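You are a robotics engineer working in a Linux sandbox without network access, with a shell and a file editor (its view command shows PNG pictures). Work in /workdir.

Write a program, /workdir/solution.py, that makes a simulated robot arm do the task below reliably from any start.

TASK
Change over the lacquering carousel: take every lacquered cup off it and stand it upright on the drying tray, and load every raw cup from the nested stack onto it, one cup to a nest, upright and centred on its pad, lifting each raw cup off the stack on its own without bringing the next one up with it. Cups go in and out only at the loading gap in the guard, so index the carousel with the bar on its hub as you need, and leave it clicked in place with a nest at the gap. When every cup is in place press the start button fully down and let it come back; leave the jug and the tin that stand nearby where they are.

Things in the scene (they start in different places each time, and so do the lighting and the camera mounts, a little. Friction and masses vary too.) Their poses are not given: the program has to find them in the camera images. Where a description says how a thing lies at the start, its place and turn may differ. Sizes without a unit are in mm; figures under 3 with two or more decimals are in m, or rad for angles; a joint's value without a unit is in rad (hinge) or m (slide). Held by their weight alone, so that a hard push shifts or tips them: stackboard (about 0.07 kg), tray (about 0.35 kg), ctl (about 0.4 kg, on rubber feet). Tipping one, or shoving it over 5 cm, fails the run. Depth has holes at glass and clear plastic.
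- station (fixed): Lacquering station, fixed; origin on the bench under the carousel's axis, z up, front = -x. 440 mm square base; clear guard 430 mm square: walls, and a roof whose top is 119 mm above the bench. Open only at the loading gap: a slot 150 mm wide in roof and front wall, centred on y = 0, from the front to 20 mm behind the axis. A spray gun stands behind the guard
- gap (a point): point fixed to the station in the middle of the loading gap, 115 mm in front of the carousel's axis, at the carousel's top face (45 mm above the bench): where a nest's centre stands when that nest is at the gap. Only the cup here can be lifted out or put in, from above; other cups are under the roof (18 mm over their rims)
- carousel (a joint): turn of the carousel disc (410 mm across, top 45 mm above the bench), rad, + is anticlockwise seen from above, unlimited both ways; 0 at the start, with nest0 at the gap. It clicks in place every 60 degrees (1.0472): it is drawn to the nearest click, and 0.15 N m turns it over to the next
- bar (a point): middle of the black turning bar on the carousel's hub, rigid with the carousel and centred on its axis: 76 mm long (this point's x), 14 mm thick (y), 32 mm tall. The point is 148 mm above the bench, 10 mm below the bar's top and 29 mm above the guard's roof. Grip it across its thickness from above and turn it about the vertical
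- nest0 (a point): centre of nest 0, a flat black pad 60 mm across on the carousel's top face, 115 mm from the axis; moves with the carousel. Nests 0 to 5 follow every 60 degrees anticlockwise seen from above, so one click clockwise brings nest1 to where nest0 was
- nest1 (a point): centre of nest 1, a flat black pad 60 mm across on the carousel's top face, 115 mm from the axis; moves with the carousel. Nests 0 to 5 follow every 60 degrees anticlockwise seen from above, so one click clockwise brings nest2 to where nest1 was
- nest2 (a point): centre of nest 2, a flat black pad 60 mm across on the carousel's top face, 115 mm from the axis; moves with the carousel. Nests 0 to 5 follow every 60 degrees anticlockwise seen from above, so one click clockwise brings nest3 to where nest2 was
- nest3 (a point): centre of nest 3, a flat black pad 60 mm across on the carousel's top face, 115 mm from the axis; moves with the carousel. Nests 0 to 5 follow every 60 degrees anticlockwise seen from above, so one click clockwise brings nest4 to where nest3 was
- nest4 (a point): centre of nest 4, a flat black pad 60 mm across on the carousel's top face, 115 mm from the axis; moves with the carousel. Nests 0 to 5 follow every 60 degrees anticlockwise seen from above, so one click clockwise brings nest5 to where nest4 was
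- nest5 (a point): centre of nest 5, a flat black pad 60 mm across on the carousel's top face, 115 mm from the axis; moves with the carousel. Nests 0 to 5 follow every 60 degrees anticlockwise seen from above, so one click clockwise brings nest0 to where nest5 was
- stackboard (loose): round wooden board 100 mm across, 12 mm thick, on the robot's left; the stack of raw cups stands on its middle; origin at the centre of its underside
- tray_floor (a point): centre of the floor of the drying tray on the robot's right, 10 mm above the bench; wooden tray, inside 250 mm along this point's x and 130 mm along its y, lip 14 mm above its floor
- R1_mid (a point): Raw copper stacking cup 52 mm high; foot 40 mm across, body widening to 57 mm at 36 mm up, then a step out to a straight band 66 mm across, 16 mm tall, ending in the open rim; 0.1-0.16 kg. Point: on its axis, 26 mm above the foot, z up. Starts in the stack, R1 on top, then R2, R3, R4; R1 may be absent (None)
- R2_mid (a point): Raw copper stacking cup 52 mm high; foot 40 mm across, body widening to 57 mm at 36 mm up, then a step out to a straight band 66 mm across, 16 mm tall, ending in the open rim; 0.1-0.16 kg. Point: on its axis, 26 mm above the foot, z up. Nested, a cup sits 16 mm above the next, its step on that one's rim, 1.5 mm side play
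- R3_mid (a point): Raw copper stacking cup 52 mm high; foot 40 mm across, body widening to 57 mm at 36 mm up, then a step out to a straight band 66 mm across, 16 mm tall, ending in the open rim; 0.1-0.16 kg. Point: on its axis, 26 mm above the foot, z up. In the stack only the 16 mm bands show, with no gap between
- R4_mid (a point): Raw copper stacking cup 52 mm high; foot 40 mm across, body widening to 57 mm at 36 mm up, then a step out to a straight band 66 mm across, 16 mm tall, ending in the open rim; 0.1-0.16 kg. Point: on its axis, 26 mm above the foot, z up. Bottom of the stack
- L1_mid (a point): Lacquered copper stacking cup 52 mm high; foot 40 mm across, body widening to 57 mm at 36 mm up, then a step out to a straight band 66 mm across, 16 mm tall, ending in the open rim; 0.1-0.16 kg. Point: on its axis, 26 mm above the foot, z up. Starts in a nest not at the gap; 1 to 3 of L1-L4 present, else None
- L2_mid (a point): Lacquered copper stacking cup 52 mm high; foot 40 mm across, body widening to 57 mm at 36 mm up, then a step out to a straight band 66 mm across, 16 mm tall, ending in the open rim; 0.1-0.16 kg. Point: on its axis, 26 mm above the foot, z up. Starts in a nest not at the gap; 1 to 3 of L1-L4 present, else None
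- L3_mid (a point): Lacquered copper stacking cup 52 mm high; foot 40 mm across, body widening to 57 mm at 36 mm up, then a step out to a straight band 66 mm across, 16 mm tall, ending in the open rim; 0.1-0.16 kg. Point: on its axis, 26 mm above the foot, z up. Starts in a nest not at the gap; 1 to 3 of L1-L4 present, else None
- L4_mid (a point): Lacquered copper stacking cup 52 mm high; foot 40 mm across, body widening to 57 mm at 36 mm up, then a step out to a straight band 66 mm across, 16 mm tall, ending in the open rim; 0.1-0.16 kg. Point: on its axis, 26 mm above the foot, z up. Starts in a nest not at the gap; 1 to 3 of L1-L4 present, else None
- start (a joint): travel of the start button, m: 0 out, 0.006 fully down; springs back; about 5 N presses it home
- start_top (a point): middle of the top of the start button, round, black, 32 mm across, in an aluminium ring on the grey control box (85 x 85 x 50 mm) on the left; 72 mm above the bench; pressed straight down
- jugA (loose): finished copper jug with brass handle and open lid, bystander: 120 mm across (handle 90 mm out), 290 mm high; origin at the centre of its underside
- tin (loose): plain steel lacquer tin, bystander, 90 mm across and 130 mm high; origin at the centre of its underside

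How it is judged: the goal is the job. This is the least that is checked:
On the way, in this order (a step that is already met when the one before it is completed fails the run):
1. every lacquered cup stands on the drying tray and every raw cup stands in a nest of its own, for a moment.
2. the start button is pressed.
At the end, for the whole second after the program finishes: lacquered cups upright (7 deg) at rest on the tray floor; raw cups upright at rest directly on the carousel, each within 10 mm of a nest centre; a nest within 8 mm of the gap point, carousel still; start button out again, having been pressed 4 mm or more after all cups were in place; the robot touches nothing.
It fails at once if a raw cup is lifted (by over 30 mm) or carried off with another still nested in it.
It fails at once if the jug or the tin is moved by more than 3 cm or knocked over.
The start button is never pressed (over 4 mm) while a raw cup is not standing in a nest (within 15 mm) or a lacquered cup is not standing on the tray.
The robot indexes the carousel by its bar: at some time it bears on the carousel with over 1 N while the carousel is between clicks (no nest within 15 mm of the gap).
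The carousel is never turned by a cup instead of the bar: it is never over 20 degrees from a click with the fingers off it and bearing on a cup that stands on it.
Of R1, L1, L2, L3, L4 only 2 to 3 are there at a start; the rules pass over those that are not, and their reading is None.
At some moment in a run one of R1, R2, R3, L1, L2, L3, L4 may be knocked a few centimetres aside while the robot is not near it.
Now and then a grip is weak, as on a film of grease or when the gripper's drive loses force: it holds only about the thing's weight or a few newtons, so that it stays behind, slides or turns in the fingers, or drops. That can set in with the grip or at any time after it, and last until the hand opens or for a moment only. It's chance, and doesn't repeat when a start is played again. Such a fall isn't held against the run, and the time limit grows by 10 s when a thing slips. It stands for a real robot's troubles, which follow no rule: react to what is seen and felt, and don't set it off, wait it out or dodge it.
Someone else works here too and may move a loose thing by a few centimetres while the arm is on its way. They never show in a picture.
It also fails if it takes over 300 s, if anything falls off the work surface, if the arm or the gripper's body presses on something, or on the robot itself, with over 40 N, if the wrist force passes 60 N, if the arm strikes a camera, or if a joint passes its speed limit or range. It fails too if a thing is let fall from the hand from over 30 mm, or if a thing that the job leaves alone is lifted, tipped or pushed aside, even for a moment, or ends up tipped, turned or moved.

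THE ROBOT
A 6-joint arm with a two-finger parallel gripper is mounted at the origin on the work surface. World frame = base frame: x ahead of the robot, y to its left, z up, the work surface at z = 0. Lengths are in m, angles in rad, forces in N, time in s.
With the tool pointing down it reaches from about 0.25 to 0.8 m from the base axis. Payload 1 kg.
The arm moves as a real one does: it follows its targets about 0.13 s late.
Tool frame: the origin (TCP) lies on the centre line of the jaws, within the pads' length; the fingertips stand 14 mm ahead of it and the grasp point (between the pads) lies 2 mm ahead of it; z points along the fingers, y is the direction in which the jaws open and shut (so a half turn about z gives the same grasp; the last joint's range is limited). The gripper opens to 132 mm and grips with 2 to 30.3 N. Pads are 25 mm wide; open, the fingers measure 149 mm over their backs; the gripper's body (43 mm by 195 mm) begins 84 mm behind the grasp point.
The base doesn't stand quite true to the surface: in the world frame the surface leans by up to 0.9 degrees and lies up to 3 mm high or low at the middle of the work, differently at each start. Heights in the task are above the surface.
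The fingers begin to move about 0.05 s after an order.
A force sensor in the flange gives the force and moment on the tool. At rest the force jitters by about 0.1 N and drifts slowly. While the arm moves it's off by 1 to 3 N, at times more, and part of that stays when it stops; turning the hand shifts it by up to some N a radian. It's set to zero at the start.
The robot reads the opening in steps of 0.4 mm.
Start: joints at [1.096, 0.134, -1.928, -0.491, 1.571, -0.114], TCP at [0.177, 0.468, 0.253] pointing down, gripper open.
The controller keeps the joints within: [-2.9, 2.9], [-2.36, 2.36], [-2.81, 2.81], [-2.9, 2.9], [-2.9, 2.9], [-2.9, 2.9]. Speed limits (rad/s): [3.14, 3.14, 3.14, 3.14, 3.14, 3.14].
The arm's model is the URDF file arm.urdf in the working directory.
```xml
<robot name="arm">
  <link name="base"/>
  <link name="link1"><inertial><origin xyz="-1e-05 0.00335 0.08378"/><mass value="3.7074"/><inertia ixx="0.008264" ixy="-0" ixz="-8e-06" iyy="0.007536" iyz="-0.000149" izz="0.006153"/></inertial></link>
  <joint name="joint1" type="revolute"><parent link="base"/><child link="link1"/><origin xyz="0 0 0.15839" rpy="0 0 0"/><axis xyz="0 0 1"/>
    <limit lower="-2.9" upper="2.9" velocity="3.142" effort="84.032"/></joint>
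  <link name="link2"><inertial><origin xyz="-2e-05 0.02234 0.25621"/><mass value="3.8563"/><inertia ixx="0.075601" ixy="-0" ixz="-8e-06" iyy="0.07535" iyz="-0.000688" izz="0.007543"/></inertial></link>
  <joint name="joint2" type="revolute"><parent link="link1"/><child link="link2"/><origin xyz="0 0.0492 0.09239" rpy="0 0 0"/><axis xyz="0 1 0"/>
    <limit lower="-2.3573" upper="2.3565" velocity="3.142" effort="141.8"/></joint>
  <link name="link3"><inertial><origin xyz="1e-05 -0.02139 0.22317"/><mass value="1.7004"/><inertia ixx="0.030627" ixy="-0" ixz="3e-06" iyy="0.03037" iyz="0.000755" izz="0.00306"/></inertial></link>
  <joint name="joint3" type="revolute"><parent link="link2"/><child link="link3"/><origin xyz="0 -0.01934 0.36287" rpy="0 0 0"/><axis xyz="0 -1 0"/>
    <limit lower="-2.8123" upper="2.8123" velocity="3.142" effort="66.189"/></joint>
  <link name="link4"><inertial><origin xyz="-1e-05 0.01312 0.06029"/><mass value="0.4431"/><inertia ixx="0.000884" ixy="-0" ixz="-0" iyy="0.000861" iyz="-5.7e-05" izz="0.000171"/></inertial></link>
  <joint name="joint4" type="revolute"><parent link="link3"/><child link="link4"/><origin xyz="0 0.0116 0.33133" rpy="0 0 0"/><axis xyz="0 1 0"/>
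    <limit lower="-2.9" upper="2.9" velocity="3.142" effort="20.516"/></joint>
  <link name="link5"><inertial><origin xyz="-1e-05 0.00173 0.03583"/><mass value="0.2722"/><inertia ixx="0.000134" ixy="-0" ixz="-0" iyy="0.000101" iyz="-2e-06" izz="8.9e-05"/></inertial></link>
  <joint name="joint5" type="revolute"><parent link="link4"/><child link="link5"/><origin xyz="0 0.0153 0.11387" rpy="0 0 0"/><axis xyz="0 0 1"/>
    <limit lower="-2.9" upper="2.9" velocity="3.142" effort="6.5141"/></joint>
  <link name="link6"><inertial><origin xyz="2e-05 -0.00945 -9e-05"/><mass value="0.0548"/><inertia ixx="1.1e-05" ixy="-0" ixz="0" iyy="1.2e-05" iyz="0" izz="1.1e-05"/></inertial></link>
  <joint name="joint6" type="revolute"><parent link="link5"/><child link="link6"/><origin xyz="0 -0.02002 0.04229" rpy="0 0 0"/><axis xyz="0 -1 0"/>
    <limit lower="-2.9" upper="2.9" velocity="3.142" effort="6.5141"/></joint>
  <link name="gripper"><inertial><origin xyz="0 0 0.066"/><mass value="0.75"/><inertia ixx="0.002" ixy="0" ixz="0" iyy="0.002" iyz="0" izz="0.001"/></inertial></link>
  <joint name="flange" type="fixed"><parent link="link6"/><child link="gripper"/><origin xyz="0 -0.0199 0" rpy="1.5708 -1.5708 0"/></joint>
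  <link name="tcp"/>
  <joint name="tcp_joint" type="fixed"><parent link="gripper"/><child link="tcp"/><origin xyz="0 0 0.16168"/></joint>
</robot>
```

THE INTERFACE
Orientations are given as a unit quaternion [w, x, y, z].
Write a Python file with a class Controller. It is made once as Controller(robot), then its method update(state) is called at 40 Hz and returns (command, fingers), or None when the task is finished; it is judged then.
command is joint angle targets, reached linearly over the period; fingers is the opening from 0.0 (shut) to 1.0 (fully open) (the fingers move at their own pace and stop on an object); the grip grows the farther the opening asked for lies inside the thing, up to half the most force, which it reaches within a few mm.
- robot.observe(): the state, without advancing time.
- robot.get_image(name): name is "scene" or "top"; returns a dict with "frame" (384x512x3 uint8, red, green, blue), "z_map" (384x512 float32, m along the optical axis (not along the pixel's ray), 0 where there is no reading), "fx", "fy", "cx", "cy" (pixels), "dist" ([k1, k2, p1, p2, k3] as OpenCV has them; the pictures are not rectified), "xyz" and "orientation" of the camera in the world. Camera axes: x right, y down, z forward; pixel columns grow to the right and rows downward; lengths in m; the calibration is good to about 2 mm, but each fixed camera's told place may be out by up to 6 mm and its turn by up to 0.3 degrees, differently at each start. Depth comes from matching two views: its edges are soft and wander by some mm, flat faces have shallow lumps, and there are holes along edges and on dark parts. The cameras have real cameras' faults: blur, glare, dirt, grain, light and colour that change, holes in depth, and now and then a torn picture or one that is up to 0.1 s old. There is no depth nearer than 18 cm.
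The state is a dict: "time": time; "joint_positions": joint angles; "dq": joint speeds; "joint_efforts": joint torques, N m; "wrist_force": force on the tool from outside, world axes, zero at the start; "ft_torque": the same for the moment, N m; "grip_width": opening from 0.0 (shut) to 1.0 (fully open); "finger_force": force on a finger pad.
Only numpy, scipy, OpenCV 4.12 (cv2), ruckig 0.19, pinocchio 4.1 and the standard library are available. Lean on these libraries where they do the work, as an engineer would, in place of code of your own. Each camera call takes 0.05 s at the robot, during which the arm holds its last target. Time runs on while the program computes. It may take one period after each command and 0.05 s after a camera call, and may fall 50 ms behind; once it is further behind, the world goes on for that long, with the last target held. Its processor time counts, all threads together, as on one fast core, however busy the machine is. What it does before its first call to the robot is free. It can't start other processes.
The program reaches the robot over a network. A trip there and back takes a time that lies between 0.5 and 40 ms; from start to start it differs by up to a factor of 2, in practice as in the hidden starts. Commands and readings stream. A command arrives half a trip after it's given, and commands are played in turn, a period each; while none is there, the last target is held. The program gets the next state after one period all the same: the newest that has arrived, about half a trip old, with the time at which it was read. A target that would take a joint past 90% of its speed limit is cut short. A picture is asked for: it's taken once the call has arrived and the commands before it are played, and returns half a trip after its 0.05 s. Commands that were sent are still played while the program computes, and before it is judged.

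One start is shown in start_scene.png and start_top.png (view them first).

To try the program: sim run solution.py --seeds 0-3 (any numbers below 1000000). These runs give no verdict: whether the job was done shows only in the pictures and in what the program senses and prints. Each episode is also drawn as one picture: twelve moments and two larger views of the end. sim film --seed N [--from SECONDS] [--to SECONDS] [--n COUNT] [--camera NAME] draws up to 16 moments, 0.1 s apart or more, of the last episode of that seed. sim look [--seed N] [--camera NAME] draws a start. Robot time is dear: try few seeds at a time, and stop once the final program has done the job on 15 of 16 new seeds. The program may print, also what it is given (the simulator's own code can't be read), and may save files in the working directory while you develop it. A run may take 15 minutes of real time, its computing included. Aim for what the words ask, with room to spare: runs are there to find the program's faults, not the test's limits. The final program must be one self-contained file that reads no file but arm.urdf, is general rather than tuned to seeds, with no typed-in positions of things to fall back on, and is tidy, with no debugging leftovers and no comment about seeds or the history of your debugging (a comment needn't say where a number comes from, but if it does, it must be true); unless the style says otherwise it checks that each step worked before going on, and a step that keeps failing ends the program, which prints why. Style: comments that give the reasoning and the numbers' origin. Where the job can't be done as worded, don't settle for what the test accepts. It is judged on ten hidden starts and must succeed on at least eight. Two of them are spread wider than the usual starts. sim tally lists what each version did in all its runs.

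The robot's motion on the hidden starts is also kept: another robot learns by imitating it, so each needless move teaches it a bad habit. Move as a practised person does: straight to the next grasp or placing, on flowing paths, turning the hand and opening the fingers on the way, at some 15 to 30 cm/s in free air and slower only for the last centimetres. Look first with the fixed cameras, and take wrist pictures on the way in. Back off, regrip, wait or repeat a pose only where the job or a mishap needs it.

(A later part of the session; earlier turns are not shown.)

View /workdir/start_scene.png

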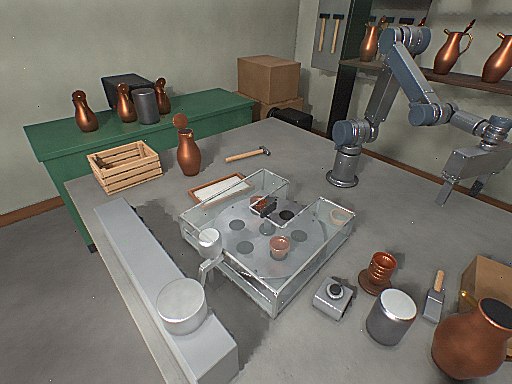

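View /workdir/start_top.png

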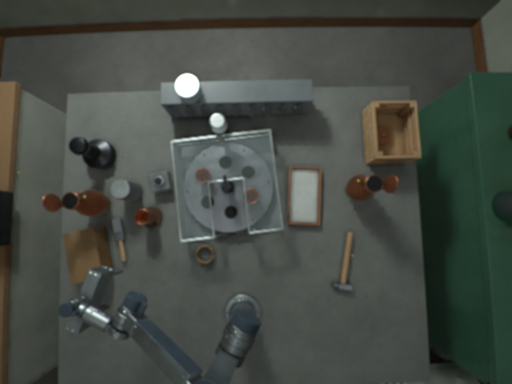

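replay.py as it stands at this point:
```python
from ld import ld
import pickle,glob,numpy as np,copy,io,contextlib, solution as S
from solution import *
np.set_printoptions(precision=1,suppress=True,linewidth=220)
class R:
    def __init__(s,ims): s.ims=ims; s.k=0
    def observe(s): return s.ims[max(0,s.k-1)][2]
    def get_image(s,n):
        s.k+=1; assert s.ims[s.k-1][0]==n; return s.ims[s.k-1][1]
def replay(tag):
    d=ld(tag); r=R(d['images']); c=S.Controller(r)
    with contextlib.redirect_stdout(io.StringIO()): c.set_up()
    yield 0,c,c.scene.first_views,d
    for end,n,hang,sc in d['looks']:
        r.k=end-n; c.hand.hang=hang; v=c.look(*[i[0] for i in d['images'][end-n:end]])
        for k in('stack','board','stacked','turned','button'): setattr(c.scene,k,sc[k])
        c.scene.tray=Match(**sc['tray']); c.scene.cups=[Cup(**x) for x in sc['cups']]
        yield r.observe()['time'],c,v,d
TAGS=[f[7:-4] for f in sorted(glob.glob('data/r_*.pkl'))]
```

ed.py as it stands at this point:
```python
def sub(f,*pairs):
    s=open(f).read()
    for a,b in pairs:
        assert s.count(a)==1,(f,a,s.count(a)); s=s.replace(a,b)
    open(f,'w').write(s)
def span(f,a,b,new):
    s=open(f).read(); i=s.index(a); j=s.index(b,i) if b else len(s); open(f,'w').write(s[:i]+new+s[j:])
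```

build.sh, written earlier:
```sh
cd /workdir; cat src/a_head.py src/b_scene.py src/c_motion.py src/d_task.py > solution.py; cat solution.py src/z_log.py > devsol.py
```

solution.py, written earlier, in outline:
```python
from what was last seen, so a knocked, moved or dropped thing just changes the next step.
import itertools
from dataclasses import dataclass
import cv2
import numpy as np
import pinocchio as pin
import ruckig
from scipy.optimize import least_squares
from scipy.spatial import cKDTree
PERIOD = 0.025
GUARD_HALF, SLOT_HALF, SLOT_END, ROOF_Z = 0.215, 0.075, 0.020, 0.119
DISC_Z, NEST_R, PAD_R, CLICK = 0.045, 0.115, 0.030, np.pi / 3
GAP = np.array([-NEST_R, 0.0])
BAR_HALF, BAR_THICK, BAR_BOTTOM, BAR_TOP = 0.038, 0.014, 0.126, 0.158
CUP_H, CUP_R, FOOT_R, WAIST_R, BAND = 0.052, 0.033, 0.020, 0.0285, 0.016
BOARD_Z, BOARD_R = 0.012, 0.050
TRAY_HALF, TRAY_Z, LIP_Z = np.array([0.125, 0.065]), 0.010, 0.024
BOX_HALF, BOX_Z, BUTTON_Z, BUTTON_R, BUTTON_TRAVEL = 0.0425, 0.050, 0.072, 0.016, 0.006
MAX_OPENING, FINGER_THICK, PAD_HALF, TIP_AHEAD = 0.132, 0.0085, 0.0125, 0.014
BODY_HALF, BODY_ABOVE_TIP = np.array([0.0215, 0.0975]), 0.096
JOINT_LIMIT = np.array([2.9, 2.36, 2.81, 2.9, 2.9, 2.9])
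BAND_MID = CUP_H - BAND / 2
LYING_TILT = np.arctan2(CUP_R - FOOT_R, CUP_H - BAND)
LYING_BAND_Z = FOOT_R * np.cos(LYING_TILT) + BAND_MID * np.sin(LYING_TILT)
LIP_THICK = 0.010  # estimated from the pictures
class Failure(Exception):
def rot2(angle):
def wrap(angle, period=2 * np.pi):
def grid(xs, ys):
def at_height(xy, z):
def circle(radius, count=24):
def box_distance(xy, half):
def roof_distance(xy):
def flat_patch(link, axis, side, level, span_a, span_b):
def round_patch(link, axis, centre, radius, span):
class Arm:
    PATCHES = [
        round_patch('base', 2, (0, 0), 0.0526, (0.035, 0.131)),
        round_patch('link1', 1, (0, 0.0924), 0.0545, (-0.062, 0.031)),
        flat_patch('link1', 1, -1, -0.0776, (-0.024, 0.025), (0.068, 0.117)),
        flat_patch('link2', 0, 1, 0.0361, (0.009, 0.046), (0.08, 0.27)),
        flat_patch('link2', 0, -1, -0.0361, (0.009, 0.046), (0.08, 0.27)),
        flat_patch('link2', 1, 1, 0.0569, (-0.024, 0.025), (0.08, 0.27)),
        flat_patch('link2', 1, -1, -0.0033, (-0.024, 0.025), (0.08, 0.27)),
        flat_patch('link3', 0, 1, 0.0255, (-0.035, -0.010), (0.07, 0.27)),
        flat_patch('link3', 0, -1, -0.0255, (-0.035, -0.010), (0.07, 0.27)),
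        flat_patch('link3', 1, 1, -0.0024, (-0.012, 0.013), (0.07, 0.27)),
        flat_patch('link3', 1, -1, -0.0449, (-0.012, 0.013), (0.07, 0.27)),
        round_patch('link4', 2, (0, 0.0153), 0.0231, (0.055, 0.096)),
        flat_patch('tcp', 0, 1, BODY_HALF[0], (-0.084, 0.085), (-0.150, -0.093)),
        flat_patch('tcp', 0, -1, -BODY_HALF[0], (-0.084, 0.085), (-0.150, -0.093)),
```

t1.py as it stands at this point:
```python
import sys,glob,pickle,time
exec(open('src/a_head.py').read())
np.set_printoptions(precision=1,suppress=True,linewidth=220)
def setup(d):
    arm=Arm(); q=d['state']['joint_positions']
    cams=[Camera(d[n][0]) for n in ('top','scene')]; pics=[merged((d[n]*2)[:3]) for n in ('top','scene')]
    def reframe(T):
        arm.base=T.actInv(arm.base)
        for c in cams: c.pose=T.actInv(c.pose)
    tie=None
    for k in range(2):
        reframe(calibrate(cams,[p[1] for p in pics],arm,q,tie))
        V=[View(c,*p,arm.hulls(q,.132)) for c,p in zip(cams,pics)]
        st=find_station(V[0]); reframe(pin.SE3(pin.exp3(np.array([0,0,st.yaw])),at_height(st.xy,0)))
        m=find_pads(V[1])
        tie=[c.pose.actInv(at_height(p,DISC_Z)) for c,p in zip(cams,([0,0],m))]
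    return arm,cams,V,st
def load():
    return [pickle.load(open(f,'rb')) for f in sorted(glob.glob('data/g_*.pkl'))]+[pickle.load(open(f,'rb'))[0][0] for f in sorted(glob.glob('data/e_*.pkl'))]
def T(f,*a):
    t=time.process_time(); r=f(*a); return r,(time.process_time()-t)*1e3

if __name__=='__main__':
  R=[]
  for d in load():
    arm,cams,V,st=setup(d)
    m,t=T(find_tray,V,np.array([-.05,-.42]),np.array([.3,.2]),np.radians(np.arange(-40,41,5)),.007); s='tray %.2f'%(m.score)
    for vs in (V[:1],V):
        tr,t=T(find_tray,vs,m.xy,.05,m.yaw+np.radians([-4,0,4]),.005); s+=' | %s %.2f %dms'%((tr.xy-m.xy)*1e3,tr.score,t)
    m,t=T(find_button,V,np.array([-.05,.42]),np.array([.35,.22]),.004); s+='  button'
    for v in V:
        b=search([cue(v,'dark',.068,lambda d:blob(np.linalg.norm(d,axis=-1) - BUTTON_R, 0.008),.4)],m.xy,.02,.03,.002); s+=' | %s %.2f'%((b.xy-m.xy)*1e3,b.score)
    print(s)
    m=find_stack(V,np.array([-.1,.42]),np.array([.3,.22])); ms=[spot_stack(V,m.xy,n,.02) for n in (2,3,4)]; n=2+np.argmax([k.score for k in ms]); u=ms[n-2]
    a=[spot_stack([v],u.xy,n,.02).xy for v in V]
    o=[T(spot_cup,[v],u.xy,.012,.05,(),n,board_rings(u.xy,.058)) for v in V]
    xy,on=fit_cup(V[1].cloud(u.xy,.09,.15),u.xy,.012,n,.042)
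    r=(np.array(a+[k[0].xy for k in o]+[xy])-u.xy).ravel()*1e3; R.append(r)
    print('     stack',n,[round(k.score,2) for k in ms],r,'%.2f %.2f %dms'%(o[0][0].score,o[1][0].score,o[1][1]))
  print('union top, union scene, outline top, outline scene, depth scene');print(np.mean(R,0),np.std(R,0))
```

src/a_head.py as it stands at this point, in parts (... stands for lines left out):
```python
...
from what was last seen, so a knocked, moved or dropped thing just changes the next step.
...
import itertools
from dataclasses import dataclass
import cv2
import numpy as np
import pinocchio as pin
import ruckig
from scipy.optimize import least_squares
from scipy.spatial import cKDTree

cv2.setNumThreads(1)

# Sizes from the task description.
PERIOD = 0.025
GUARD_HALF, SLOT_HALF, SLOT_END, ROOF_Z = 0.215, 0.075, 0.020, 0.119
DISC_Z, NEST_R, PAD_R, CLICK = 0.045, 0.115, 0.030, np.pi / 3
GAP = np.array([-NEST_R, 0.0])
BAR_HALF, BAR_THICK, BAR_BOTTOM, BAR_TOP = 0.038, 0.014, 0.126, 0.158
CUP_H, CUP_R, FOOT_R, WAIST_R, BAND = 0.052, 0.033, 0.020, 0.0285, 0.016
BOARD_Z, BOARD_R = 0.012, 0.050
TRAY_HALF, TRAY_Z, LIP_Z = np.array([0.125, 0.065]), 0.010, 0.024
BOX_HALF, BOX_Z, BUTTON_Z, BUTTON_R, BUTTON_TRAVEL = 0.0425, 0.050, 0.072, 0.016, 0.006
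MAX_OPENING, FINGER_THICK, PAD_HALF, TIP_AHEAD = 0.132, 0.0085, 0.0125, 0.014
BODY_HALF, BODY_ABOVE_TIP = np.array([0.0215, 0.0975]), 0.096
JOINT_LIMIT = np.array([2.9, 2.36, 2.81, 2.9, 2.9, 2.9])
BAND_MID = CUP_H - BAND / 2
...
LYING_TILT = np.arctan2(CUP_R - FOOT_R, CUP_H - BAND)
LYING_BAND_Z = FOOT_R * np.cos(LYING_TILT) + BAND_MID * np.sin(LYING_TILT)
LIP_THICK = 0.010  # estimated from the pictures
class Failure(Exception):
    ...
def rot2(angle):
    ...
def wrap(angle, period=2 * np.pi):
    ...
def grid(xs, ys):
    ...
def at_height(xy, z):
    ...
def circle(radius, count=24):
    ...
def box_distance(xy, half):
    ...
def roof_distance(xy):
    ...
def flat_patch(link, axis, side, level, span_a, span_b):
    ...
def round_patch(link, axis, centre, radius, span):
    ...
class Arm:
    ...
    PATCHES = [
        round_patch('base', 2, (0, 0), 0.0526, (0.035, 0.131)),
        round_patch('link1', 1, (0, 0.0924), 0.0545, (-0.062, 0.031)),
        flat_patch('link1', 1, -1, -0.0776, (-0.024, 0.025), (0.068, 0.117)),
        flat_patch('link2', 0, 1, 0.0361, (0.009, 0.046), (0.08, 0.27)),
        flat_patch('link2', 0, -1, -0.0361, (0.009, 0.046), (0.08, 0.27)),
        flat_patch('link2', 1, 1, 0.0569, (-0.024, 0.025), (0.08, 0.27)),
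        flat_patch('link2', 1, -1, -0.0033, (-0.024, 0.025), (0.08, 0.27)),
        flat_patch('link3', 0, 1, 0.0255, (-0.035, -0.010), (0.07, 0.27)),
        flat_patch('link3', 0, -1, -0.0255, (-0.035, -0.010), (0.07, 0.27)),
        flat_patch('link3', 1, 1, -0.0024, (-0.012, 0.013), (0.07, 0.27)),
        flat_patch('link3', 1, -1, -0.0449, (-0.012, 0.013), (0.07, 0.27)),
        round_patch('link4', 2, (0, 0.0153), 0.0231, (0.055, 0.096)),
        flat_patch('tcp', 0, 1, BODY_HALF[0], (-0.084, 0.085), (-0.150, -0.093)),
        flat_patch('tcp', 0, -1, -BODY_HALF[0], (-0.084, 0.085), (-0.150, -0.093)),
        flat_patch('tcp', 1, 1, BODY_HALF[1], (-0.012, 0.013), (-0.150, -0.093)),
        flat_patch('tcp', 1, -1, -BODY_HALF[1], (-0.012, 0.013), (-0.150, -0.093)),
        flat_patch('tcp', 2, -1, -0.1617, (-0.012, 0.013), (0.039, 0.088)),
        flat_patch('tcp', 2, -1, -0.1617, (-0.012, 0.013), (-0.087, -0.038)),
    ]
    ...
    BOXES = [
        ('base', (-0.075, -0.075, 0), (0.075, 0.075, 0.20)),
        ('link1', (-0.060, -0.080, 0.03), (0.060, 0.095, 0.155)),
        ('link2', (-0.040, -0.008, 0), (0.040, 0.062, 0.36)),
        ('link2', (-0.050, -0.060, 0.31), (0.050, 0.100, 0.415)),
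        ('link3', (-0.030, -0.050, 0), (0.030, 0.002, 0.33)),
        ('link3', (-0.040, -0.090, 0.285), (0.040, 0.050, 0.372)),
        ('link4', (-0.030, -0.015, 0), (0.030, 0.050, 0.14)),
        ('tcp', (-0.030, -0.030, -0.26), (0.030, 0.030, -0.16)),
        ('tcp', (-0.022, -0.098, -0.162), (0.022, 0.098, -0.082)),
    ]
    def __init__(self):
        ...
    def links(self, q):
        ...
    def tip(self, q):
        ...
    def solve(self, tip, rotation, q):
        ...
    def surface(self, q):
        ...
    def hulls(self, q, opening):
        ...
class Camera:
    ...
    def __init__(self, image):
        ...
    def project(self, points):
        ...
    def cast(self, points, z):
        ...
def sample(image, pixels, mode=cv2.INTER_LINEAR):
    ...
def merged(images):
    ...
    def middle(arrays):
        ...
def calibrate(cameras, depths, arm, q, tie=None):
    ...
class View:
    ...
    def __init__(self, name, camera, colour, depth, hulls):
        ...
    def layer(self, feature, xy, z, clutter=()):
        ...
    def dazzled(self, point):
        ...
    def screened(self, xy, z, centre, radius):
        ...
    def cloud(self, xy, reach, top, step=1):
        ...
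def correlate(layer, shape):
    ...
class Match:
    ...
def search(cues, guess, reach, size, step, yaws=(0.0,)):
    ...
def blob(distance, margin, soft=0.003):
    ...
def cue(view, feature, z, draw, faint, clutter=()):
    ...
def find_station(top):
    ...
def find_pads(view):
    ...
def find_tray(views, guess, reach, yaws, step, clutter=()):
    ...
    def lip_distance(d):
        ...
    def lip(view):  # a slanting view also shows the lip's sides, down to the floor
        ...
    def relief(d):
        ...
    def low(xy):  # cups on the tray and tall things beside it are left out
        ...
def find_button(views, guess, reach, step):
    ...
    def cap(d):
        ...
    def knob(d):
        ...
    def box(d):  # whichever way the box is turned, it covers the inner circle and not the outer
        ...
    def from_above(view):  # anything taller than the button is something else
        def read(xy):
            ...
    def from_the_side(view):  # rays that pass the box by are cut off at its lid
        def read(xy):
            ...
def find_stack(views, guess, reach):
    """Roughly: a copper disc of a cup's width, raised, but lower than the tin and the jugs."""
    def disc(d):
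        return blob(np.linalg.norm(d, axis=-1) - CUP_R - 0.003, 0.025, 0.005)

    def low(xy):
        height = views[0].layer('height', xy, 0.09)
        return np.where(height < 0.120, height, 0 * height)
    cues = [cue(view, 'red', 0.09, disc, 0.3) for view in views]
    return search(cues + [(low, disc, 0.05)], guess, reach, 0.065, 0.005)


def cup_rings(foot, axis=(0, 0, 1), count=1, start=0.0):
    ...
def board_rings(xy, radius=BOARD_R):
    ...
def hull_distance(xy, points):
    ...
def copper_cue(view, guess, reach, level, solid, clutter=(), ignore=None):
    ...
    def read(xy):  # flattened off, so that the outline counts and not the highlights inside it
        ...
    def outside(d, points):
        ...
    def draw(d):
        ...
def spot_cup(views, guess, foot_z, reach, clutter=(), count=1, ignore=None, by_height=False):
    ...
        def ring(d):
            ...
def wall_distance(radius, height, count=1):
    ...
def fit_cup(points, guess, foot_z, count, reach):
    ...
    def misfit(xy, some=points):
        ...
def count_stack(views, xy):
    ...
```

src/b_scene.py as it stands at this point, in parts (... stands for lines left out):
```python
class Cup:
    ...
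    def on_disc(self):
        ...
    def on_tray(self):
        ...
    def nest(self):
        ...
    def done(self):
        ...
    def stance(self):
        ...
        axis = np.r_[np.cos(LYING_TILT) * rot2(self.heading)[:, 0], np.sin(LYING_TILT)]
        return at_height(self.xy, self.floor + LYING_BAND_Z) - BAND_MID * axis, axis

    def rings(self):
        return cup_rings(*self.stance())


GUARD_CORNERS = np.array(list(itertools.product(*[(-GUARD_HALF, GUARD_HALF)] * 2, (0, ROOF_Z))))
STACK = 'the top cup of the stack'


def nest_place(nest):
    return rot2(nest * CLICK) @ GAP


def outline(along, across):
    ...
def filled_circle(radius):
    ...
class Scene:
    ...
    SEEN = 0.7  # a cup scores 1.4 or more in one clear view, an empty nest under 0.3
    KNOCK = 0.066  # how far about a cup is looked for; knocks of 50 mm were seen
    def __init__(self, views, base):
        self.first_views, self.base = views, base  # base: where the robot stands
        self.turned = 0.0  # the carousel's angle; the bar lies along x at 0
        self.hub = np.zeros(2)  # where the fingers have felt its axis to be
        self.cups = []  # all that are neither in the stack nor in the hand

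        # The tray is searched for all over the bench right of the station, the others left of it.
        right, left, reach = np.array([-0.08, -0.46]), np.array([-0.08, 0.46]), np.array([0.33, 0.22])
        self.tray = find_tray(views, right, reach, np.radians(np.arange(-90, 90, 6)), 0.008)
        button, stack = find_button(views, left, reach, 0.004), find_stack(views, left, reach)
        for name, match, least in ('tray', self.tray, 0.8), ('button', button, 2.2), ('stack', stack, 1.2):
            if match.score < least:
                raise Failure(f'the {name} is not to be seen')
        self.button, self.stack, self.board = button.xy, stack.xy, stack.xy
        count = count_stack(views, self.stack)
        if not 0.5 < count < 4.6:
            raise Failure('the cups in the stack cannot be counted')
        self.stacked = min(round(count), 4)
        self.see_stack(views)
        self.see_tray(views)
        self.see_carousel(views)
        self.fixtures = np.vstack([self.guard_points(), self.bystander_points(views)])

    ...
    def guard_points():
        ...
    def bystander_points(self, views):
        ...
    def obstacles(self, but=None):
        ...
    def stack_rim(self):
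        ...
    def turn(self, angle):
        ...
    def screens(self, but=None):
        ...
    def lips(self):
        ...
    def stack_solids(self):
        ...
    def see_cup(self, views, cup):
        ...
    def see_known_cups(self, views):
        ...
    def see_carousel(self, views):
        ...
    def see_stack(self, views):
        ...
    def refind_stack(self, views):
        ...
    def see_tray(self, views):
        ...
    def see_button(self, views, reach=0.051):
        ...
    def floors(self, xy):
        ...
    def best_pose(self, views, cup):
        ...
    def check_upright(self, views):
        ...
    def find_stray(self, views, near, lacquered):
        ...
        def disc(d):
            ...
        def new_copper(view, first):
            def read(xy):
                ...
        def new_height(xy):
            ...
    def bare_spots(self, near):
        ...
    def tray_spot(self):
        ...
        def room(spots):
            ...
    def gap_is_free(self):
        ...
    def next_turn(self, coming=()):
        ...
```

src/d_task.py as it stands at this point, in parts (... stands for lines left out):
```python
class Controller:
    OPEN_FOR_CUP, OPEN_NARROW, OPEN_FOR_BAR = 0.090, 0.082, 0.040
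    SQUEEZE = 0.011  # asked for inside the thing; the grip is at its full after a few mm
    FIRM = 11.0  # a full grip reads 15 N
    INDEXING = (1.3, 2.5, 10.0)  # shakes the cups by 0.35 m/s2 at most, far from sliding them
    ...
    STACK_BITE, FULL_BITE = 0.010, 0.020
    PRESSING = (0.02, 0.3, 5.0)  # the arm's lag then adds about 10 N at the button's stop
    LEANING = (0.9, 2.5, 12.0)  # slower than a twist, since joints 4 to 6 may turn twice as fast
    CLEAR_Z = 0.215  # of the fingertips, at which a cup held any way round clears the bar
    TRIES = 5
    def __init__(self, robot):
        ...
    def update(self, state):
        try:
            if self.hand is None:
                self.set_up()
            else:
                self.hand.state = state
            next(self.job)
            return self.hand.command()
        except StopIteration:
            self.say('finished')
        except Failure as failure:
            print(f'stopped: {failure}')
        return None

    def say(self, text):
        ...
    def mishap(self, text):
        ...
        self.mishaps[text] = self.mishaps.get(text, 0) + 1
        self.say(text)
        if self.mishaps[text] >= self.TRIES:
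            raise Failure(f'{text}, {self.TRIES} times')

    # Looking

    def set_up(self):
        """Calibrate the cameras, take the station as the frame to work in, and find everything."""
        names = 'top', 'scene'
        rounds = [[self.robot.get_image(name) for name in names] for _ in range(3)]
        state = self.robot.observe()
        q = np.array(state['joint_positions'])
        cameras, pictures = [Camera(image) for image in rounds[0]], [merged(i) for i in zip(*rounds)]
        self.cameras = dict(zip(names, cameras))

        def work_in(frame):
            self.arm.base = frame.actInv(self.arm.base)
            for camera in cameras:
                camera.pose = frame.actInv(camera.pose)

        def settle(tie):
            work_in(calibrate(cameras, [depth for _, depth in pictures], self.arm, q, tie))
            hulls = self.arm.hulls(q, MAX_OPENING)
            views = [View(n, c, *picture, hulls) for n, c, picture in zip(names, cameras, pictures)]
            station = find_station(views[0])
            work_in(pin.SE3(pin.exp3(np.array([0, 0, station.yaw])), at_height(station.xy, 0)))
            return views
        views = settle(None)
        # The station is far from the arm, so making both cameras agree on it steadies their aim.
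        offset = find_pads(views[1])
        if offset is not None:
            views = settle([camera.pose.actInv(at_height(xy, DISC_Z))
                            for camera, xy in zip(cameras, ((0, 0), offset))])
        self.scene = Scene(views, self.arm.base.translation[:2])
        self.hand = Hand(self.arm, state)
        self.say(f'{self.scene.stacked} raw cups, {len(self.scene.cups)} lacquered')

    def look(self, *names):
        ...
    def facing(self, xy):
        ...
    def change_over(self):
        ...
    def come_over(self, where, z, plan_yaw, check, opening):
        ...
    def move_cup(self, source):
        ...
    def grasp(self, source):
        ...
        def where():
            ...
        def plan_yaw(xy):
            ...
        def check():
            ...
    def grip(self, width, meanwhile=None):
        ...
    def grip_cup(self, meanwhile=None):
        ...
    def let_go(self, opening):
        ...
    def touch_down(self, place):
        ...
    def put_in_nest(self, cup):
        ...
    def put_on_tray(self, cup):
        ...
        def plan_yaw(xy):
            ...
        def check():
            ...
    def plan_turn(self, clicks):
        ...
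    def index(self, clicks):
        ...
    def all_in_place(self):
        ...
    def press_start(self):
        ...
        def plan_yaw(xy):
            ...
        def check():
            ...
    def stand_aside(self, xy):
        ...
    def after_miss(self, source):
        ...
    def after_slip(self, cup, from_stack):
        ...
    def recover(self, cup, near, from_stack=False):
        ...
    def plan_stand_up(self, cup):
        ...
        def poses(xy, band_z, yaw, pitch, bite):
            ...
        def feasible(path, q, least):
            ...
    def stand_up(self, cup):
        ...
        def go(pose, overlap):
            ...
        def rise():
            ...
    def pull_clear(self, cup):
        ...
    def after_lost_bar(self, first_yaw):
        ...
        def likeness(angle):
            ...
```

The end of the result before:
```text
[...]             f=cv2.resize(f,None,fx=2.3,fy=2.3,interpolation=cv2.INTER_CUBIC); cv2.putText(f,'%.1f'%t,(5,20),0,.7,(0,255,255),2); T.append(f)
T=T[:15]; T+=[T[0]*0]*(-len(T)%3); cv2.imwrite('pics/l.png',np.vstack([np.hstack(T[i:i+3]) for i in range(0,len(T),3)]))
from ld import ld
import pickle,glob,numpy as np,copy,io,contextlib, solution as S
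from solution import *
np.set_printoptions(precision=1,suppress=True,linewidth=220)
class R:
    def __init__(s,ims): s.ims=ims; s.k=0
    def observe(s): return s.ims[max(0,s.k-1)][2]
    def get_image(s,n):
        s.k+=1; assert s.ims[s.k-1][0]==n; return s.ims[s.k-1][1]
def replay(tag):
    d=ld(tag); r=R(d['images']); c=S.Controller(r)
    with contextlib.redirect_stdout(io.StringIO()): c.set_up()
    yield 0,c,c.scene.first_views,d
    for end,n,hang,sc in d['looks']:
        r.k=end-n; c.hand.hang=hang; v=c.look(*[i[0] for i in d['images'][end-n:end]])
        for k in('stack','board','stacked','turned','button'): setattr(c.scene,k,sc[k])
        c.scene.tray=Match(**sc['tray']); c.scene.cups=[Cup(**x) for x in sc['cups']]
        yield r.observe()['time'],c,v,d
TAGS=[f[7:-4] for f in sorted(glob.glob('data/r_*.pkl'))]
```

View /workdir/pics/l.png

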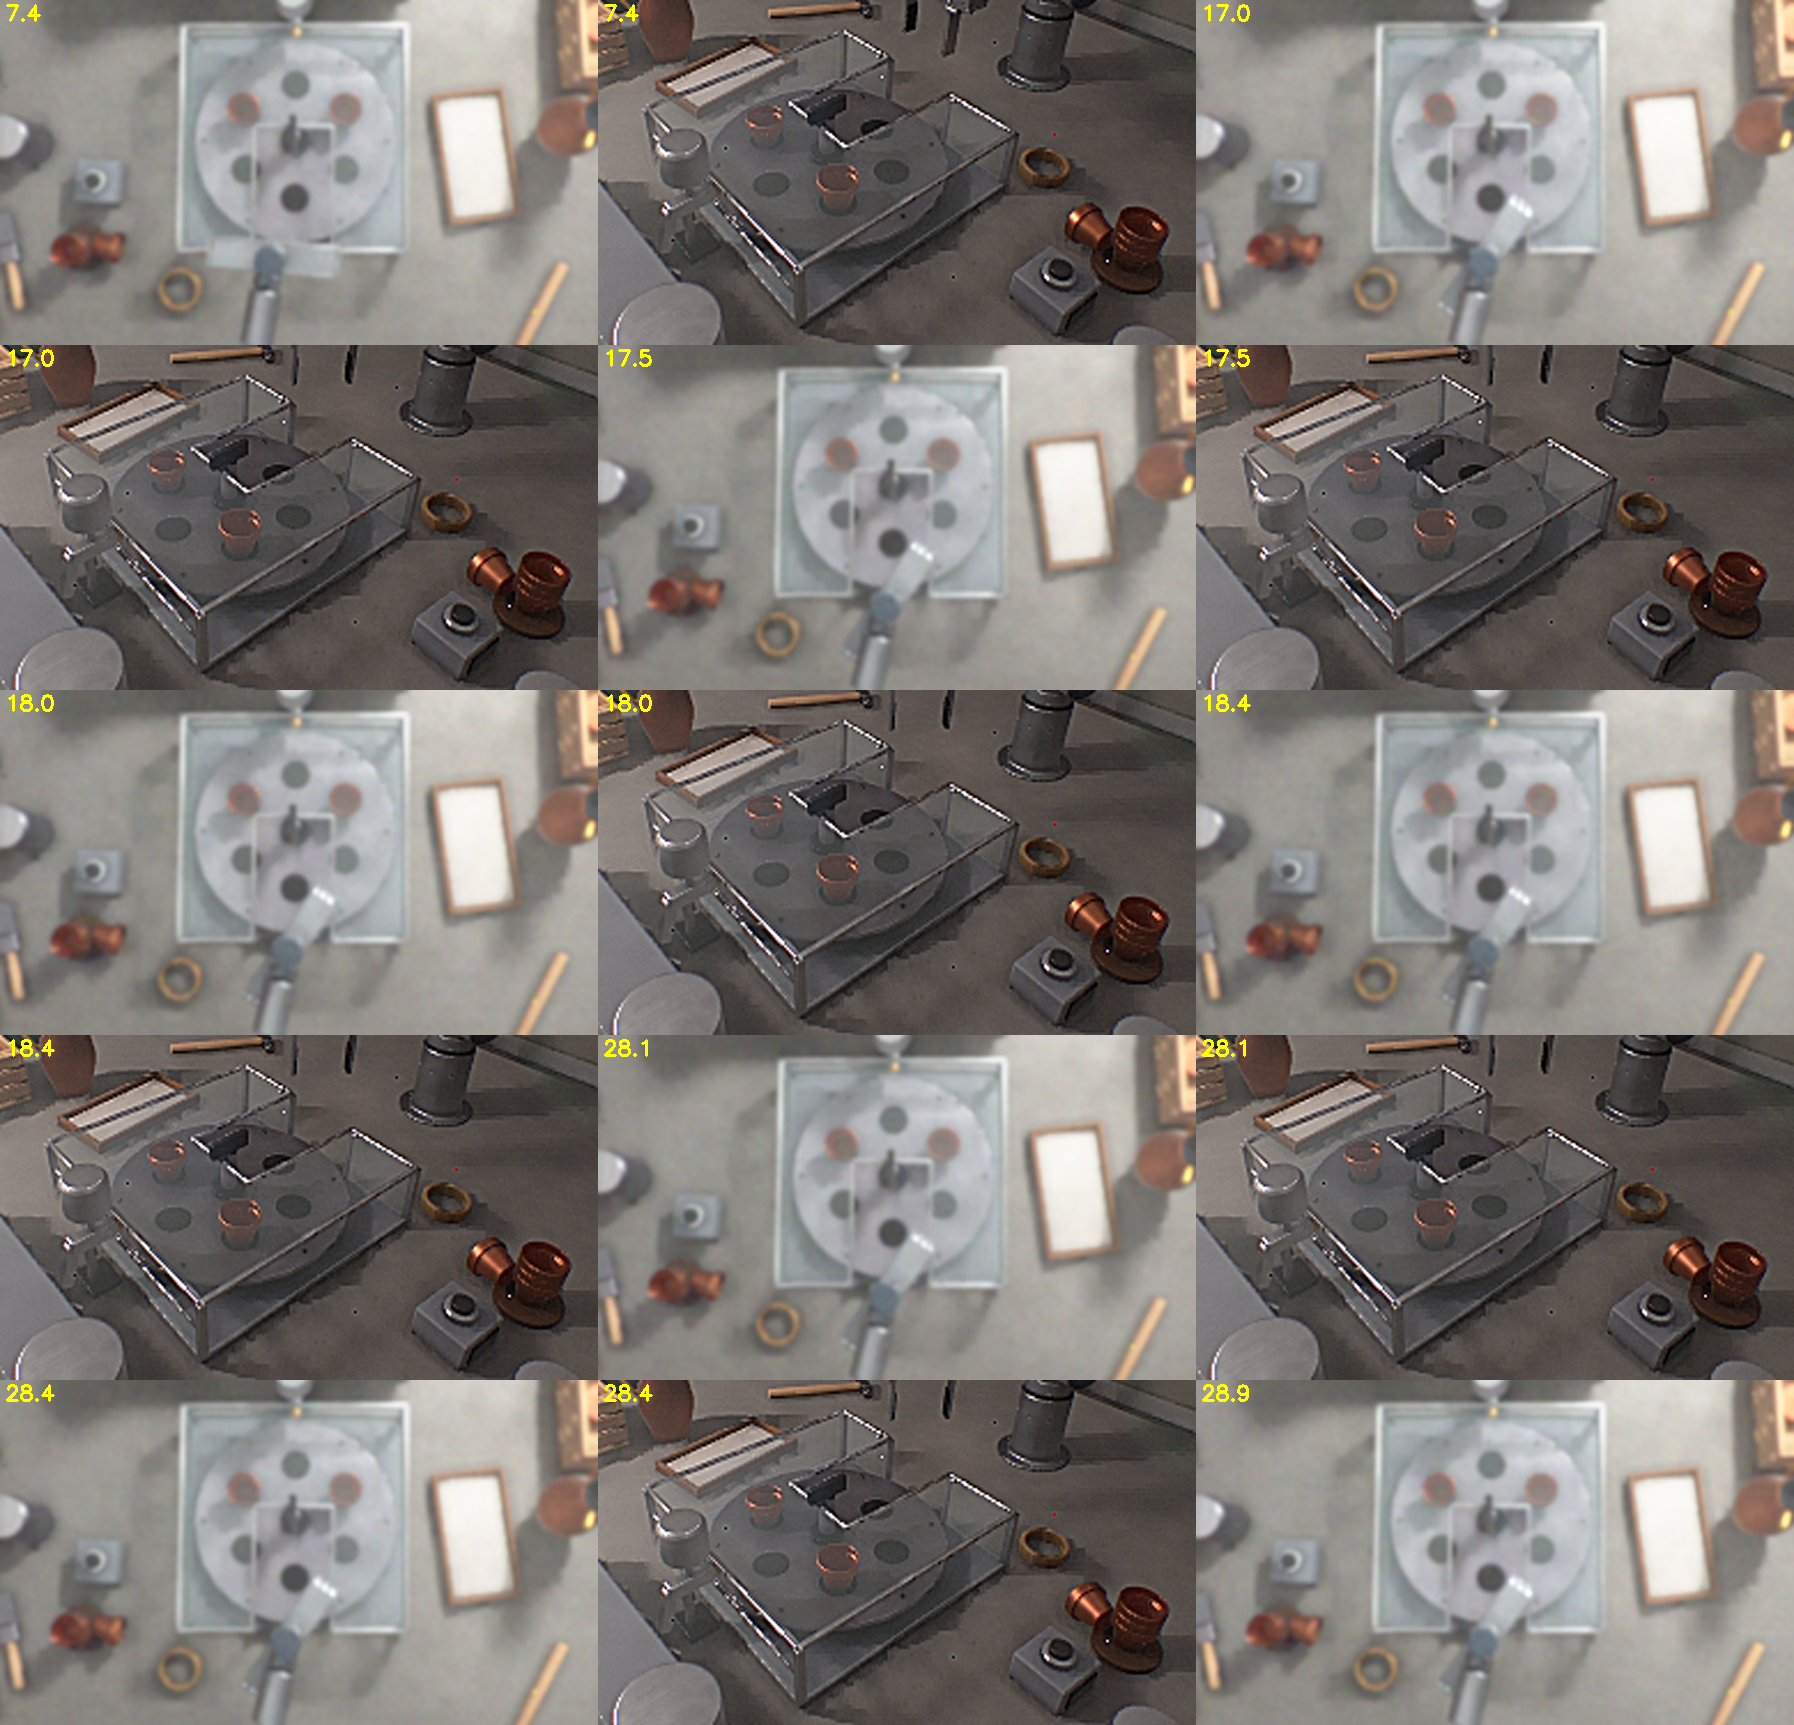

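```bash
cd /workdir && cat > src/z_weak.py <<'E'

def HOOK(s, st, c):
    h = s.hand
    if not hasattr(s, 'rng'):
        s.rng = np.random.default_rng(int(abs(s.robot.images[0][1]['xyz'][0]) * 1e9)); s.ng = 0; s.was = False; s.tg = 0; s.nb = 0; s.wasb = False
    cup = abs(h.opening - .055) < 1e-4; bar = abs(h.opening - .003) < 1e-4
    if cup and not s.was: s.ng += 1; s.tg = st['time']
    if bar and not s.wasb: s.nb += 1; s.tg = st['time']; s.when = s.rng.uniform(.4, 1.4)
    s.was, s.wasb = cup, bar
    if cup and s.ng == 1: return c[0], .0645 / .132            # weak from the start
    if cup and s.ng in (2, 4) and h.hang is not None: return c[0], .068 / .132   # stays behind
    if bar and s.nb in (1, 3) and st['time'] - s.tg > s.when: return c[0], .045 / .132
    return c
E
cat devsol.py src/z_weak.py > devweak.py; sim run devweak.py --seeds 27-28
```

```text
seed 27: ran (84.57 s, 1.97 s of it while the program computed)
  peaks (forces smoothed over 0.04 s; joint_speed as a share of its limit): {'wrist_N': 23.11, 'joint_speed': 0.5}; upsets: ['tray was moved 32 mm at 30.8 s']
  printed:
       0.4 s  3 raw cups, 3 lacquered
       3.9 s  the grip is weak
       4.7 s  a cup slipped out of the fingers
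       9.8 s  raw cup set in a nest
      12.0 s  the bar slipped in the fingers
      19.8 s  carousel turned by -1 clicks
      22.2 s  a cup slipped out of the fingers
      25.9 s  found it standing
      31.7 s  the thing under the hand has moved
      33.9 s  lacquered cup set on the tray
      41.5 s  raw cup set in a nest
      44.0 s  the bar slipped in the fingers
      52.6 s  carousel turned by 2 clicks
      58.6 s  lacquered cup set on the tray
      66.3 s  raw cup set in a nest
      70.1 s  carousel turned by 1 clicks
      76.4 s  lacquered cup set on the tray
      82.7 s  start button pressed
      82.7 s  finished
    tag 188dc5d6
    cups [(False, [56.5, -98.6], 0.045, 0, [-1.0, 1.0]), (True, [-73.8, -463.3], 0.01, 0, False), (False, [113.7, 0.8], 0.045, 0, [-1.3, 0.8]), (True, [-150.9, -459.2], 0.01, 0, False), (False, [-59.1, -99.9], 0.045, 0, [-1.6, -0.3]), (True, [9.0, -458.9], 0.01, 0, False)]
seed 28: ran (74.73 s, 1.55 s of it while the program computed)
  peaks (forces smoothed over 0.04 s; joint_speed as a share of its limit): {'wrist_N': 27.63, 'joint_speed': 0.48}; upsets: ['L3 knocked at 43.1 s']
  printed:
       0.4 s  3 raw cups, 3 lacquered
       3.6 s  the grip is weak
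       4.2 s  a cup slipped out of the fingers
       9.3 s  raw cup set in a nest
      12.2 s  the bar slipped in the fingers
      18.3 s  a cup slipped out of the fingers
      24.6 s  lacquered cup set on the tray
      32.1 s  raw cup set in a nest
      35.8 s  carousel turned by 1 clicks
      41.9 s  lacquered cup set on the tray
      49.3 s  raw cup set in a nest
      52.4 s  the bar slipped in the fingers
      60.1 s  carousel turned by 1 clicks
      66.6 s  lacquered cup set on the tray
      73.0 s  start button pressed
      73.0 s  finished
    tag 19e54ce1
    cups [(False, [61.2, 97.6], 0.045, 0, [3.7, -1.9]), (True, [35.7, -449.6], 0.01, 0, False), (False, [115.5, -3.3], 0.045, 0, [0.5, -3.3]), (True, [-60.2, -485.8], 0.01, 0, False), (False, [57.6, -98.9], 0.045, 0, [0.1, 0.6]), (True, [113.5, -433.5], 0.01, 0, False)]
seed 27 drawn, picture: /workdir/pics/film_50_27.png
seed 28 drawn, picture: /workdir/pics/film_50_28.png
2 run
```

```bash
cd /workdir && export OMP_NUM_THREADS=1 OPENBLAS_NUM_THREADS=1; cat > cnt.py <<'E'
from replay import *
for tag in TAGS:
    out=[]
    try:
      for t,c,v,d in replay(tag):
        s=c.scene
        if t==0:
            b=c.arm.base; inv=b.inverse()
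            out.append('st %s yaw %.0f stack %s btn %s tray %s %.0f | n=%d e0 %.2f'%((inv.translation[:2]*1e3).round(),np.degrees(np.arctan2(inv.rotation[1,0],inv.rotation[0,0])),(s.stack*1e3).round(),(s.button*1e3).round(),(s.tray.xy*1e3).round(),np.degrees(s.tray.yaw),s.stacked,count_stack(v,s.stack)-s.stacked)); continue
        st=c.robot.observe(); tip=c.arm.tip(np.array(st['joint_positions']))
        if len(v)==1 and v[0].name=='scene' and s.stacked and np.linalg.norm(tip[:2]-s.stack)<.06 and tip[2]>s.stack_rim+.012:
            s.see_stack(v); out.append('%.2f'%(count_stack(v,s.stack)-s.stacked))
    except Exception as e: out.append(type(e).__name__)
    print(tag,*out)
E
python3 cnt.py
```

```text
17ea48b3 st [548. -38.] yaw -4 stack [-52. 423.] btn [ 37. 301.] tray [  -4. -350.] 1 | n=3 e0 -0.01 -0.05
188dc5d6 st [590.  50.] yaw -2 stack [-208.  317.] btn [-61. 415.] tray [ -47. -478.] -1 | n=3 e0 -0.02 -0.01 0.98 0.04 -0.04 -0.03
189a23c3 st [552.   6.] yaw -6 stack [-145.  464.] btn [-23. 408.] tray [ -25. -408.] 7 | n=4 e0 0.02 -0.00 -0.00 -0.01 -0.01
18f58c67 st [569.   2.] yaw 1 stack [-248.  311.] btn [-84. 355.] tray [ -80. -467.] -0 | n=4 e0 -0.00 -0.02 -0.05 -0.07 -0.04
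190e99c3 st [595.   7.] yaw -4 stack [-279.  299.] btn [-44. 378.] tray [-129. -482.] 5 | n=3 e0 -0.02 0.01 -0.08 -0.11
191c9ea2 st [ 527. -116.] yaw -6 stack [-183.  497.] btn [-83. 411.] tray [-126. -340.] 0 | n=3 e0 0.08 0.03 0.02 0.06
193d052d st [603.  37.] yaw 0 stack [-218.  365.] btn [-92. 363.] tray [-196. -498.] -1 | n=3 e0 0.03 0.03 0.07 0.04
193eb29d st [597. -45.] yaw -3 stack [-240.  400.] btn [-77. 384.] tray [-102. -413.] -0 | n=4 e0 -0.00 0.01
1959b39c st [573. -49.] yaw 2 stack [-111.  334.] btn [ 29. 421.] tray [ -78. -381.] -8 | n=3 e0 -0.04 -0.05 0.00 -0.02
195cf698 st [597.  24.] yaw -6 stack [-186.  364.] btn [ -0. 298.] tray [ -97. -372.] 5 | n=4 e0 0.05 0.07 0.12 0.11 0.12
1992124e st [536.  66.] yaw 6 stack [-92. 393.] btn [ 62. 336.] tray [ -24. -479.] -6 | n=3 e0 0.05 0.02 -0.03 0.02
1995a174 st [584.  20.] yaw -6 stack [-243.  375.] btn [-40. 361.] tray [-100. -418.] 4 | n=3 e0 0.05 0.03 0.00 -0.02
19b18e73 st [567.  81.] yaw -7 stack [-158.  355.] btn [-35. 307.] tray [  -2. -346.] 0 | n=4 e0 0.02 0.05 0.13 0.08 0.04
19e22474 st [588.  30.] yaw 0 stack [-217.  304.] btn [-59. 303.] tray [ -88. -358.] -4 | n=3 e0 -0.01 0.01 -0.05 -0.10
19e54ce1 st [589.  80.] yaw -6 stack [-302.  248.] btn [-134.  364.] tray [  37. -451.] 10 | n=3 e0 0.04 -0.01 1.05 0.03 0.05 0.01
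19f4212a st [570. -40.] yaw -2 stack [-219.  439.] btn [-81. 403.] tray [ -24. -373.] 7 | n=4 e0 -0.03 -0.05 0.02 0.09 0.04
19f730a9 st [603.  34.] yaw 5 stack [-169.  384.] btn [-30. 319.] tray [-193. -377.] -11 | n=4 e0 -0.04 -0.03 0.08 0.06 -0.01
1a0396d3 st [591.  51.] yaw 4 stack [-158.  392.] btn [ 24. 304.] tray [-263. -339.] -10 | n=3 e0 0.08 0.11 0.06 0.04
1aedc501 st [605.   4.] yaw 4 stack [-44. 470.] btn [-55. 327.] tray [-109. -416.] -7 | n=3 e0 0.10 0.04 0.08 0.12 0.09 0.14
1afef3fa st [553.  19.] yaw 3 stack [-117.  351.] btn [ 25. 407.] tray [-153. -467.] -5 | n=3 e0 -0.06 -0.05 0.05 -0.02
1b565bfd st [557.  57.] yaw -3 stack [-168.  314.] btn [  7. 296.] tray [ -60. -355.] 7 | n=4 e0 -0.06 0.01 0.08 0.14 0.04
1b8801d4 st [543.  95.] yaw -6 stack [-218.  314.] btn [-16. 320.] tray [  70. -402.] 8 | n=4 e0 0.04 0.08 0.06 0.08 0.09
1b9a48fe st [ 563. -108.] yaw -5 stack [-212.  363.] btn [-39. 379.] tray [ -43. -373.] 2 | n=3 e0 -0.10 -0.05 -0.05 -0.05
1ba60065 st [526. 112.] yaw -2 stack [-93. 325.] btn [ 29. 315.] tray [  11. -408.] 6 | n=3 e0 -0.03 0.03 0.03 0.09
```

```bash
cd /workdir && export OMP_NUM_THREADS=1 OPENBLAS_NUM_THREADS=1; python3 - <<'E'
from ed import *
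sub('src/a_head.py',
("cues = [cue(view, 'red', 0.09, disc, 0.3) for view in views]","cues = [cue(view, 'red', 0.09, disc, 0.3, [GUARD_CORNERS]) for view in views]"),
("GAP = np.array([-NEST_R, 0.0])\n","GAP = np.array([-NEST_R, 0.0])\nGUARD_CORNERS = np.array(list(itertools.product(*[(-GUARD_HALF, GUARD_HALF)] * 2, (0, ROOF_Z))))\n"))
sub('src/b_scene.py',
("GUARD_CORNERS = np.array(list(itertools.product(*[(-GUARD_HALF, GUARD_HALF)] * 2, (0, ROOF_Z))))\n",""),
("""        right, left, reach = np.array([-0.08, -0.46]), np.array([-0.08, 0.46]), np.array([0.33, 0.22])
        self.tray = find_tray(views, right, reach, np.radians(np.arange(-90, 90, 6)), 0.008)
        button, stack = find_button(views, left, reach, 0.004), find_stack(views, left, reach)
""","""        right, left, reach = np.array([-0.1, -0.42]), np.array([-0.1, 0.40]), np.array([0.37, 0.28])
        self.tray = find_tray(views, right, reach, np.radians(np.arange(-90, 90, 6)), 0.008)
        button, stack = find_button(views, left, reach, 0.004), find_stack(views, left, reach)
"""))
sub('src/d_task.py',
("""                self.set_up()
            else:""","""                self.start()
            else:"""),
("""    def set_up(self):
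""","""    def start(self):
        \"\"\"Glare comes and goes, so a first look that misses something is taken again.\"\"\"
        for _ in range(self.TRIES - 1):
            try:
                return self.set_up()
            except Failure as failure:
                print(f'{failure}; looking again')
        return self.set_up()

    def set_up(self):
"""))
E
sh build.sh; cat fake.py fake_lib.py | head -50
cat > marg.py <<'E'
from replay import *
import time
def second(fn,best):
    pass
import solution
orig=solution.search; rec=[]
def spy(cues,guess,reach,size,step,yaws=(0.0,)):
    m=orig(cues,guess,reach,size,step,yaws)
    if np.ndim(reach) and reach[0]>.3:
        slide=np.ceil(np.broadcast_to(reach,2)/step).astype(int); half=np.ceil(np.broadcast_to(size,2)/step).astype(int)
        off=grid(*(np.arange(-k,k+1)*step for k in half)); pl=guess+grid(*(np.arange(-k,k+1)*step for k in slide+half))
        sc=np.zeros((len(yaws),2*slide[1]+1,2*slide[0]+1))
        for read,draw,faint in cues:
            L=read(pl)
            for s,y in zip(sc,yaws):
                l,c,sh=correlate(L,draw(off@rot2(y))); s-=np.log(1-.98*(l*np.clip(c/faint,0,1)*np.clip(sh/.45,0,1))**2)
        sc=sc.max(0); P=guess+grid(*(np.arange(-k,k+1)*step for k in slide)); far=np.linalg.norm(P-m.xy,axis=-1)>.07
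        i=np.where(far,sc,0).argmax(); rec.append('%.1f/%.1f@%s'%(m.score,sc.flat[i],(P.reshape(-1,2)[i]*100).round().astype(int)))
    return m
solution.search=spy
for tag in TAGS:
    rec.clear(); next(replay(tag)); print(tag,*rec)
E
python3 marg.py
```

```text
# offline smoke test: replays start pictures, ideal arm
import glob,pickle,sys,time,numpy as np, solution as S
class R:
    def __init__(s,d): s.d=d; s.st=dict(d['state']); s.k=0
    def observe(s): return s.st
    def get_image(s,n): s.k+=1; return s.d[n][s.k//2%len(s.d[n])]
for f in sorted(glob.glob('data/g_*.pkl')):
    r=R(pickle.load(open(f,'rb'))); c=S.Controller(r); t=time.process_time(); c.update(r.st); sc=c.scene
    print(f,'%.2f'%(time.process_time()-t),[k.nest for k in sc.cups],sc.next_turn(),len(sc.fixtures),len(c.hand.steps),c.hand.goal.round(3),'%.2f'%S.count_stack(sc.first_views,sc.stack))
import glob,pickle,io,contextlib,solution as S
class R:
    def __init__(s,d): s.d=d; s.st=dict(d['state']); s.k=0
    def observe(s): return s.st
    def get_image(s,n): s.k+=1; return s.d[n][s.k//2%len(s.d[n])]
def starts():
    for f in sorted(glob.glob('data/g_*.pkl')):
        c=S.Controller(R(pickle.load(open(f,'rb'))))
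        with contextlib.redirect_stdout(io.StringIO()): c.set_up()
        yield c
17ea48b3 2.3/0.4@[  7 -35] 7.4/1.9@[-4 44] 3.7/0.6@[ 4 30]
188dc5d6 2.4/0.4@[-12 -48] 6.5/2.0@[-21  33] 4.1/0.8@[-26  19]
189a23c3 1.2/0.4@[ 27 -69] 6.5/0.8@[-13  47] 2.5/2.4@[-25  14]
18f58c67 3.0/0.5@[  0 -47] 6.7/1.1@[-23  32] 3.6/0.7@[-9 34]
190e99c3 2.4/0.5@[ 26 -66] 6.9/1.7@[-28  30] 4.3/0.9@[-25  18]
191c9ea2 2.6/0.5@[-20 -34] 7.1/1.7@[-17  51] 4.0/0.6@[-8 40]
193d052d 3.1/0.5@[-12 -50] 7.7/1.8@[-21  38] 4.2/0.8@[-10  34]
193eb29d 2.6/0.4@[ 24 -61] 5.9/1.1@[-22  41] 4.0/0.8@[-8 37]
1959b39c 2.2/0.5@[ 20 -63] 6.7/2.0@[-10  34] 4.5/1.0@[ 2 40]
195cf698 2.4/0.5@[ -2 -36] 6.6/1.3@[ 6 61] 3.6/0.6@[-1 29]
1992124e 2.9/0.4@[  5 -48] 6.6/1.6@[-8 40] 4.1/0.5@[ 5 32]
1995a174 2.1/0.5@[ 28 -67] 6.4/1.6@[-23  38] 4.1/0.8@[-5 34]
19b18e73 2.8/0.5@[ -8 -35] 5.9/0.9@[-25  54] 3.5/0.7@[-4 29]
19e22474 1.9/0.5@[ 21 -70] 7.3/1.7@[-22  32] 4.5/0.7@[-6 29]
19e54ce1 2.5/0.4@[ 11 -44] 5.1/1.8@[-30  24] 4.6/0.5@[-26  56]
19f4212a 2.3/0.4@[  5 -36] 6.7/1.0@[-20  44] 3.4/0.8@[-8 38]
19f730a9 2.1/0.4@[-12 -39] 6.8/1.0@[-15  39] 3.4/0.7@[-4 30]
1a0396d3 2.3/0.4@[-18 -36] 5.1/1.5@[-14  40] 4.0/1.2@[-26  20]
1aedc501 2.1/0.5@[ 16 -69] 6.4/1.5@[-5 47] 4.2/0.9@[-6 31]
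1afef3fa 2.9/0.4@[ -8 -48] 6.6/1.8@[-12  36] 4.7/0.6@[-3 62]
1b565bfd 2.5/0.4@[-13 -36] 6.6/1.1@[14 56] 3.9/0.5@[-22  56]
1b8801d4 2.1/0.3@[ 14 -40] 6.6/1.3@[-20  32] 3.1/0.7@[-2 30]
1b9a48fe 2.3/0.4@[ 28 -54] 7.0/2.0@[-21  38] 4.7/0.7@[-4 36]
1ba60065 2.3/0.4@[ -6 -42] 6.8/1.9@[-10  34] 4.2/0.6@[15 36]
```

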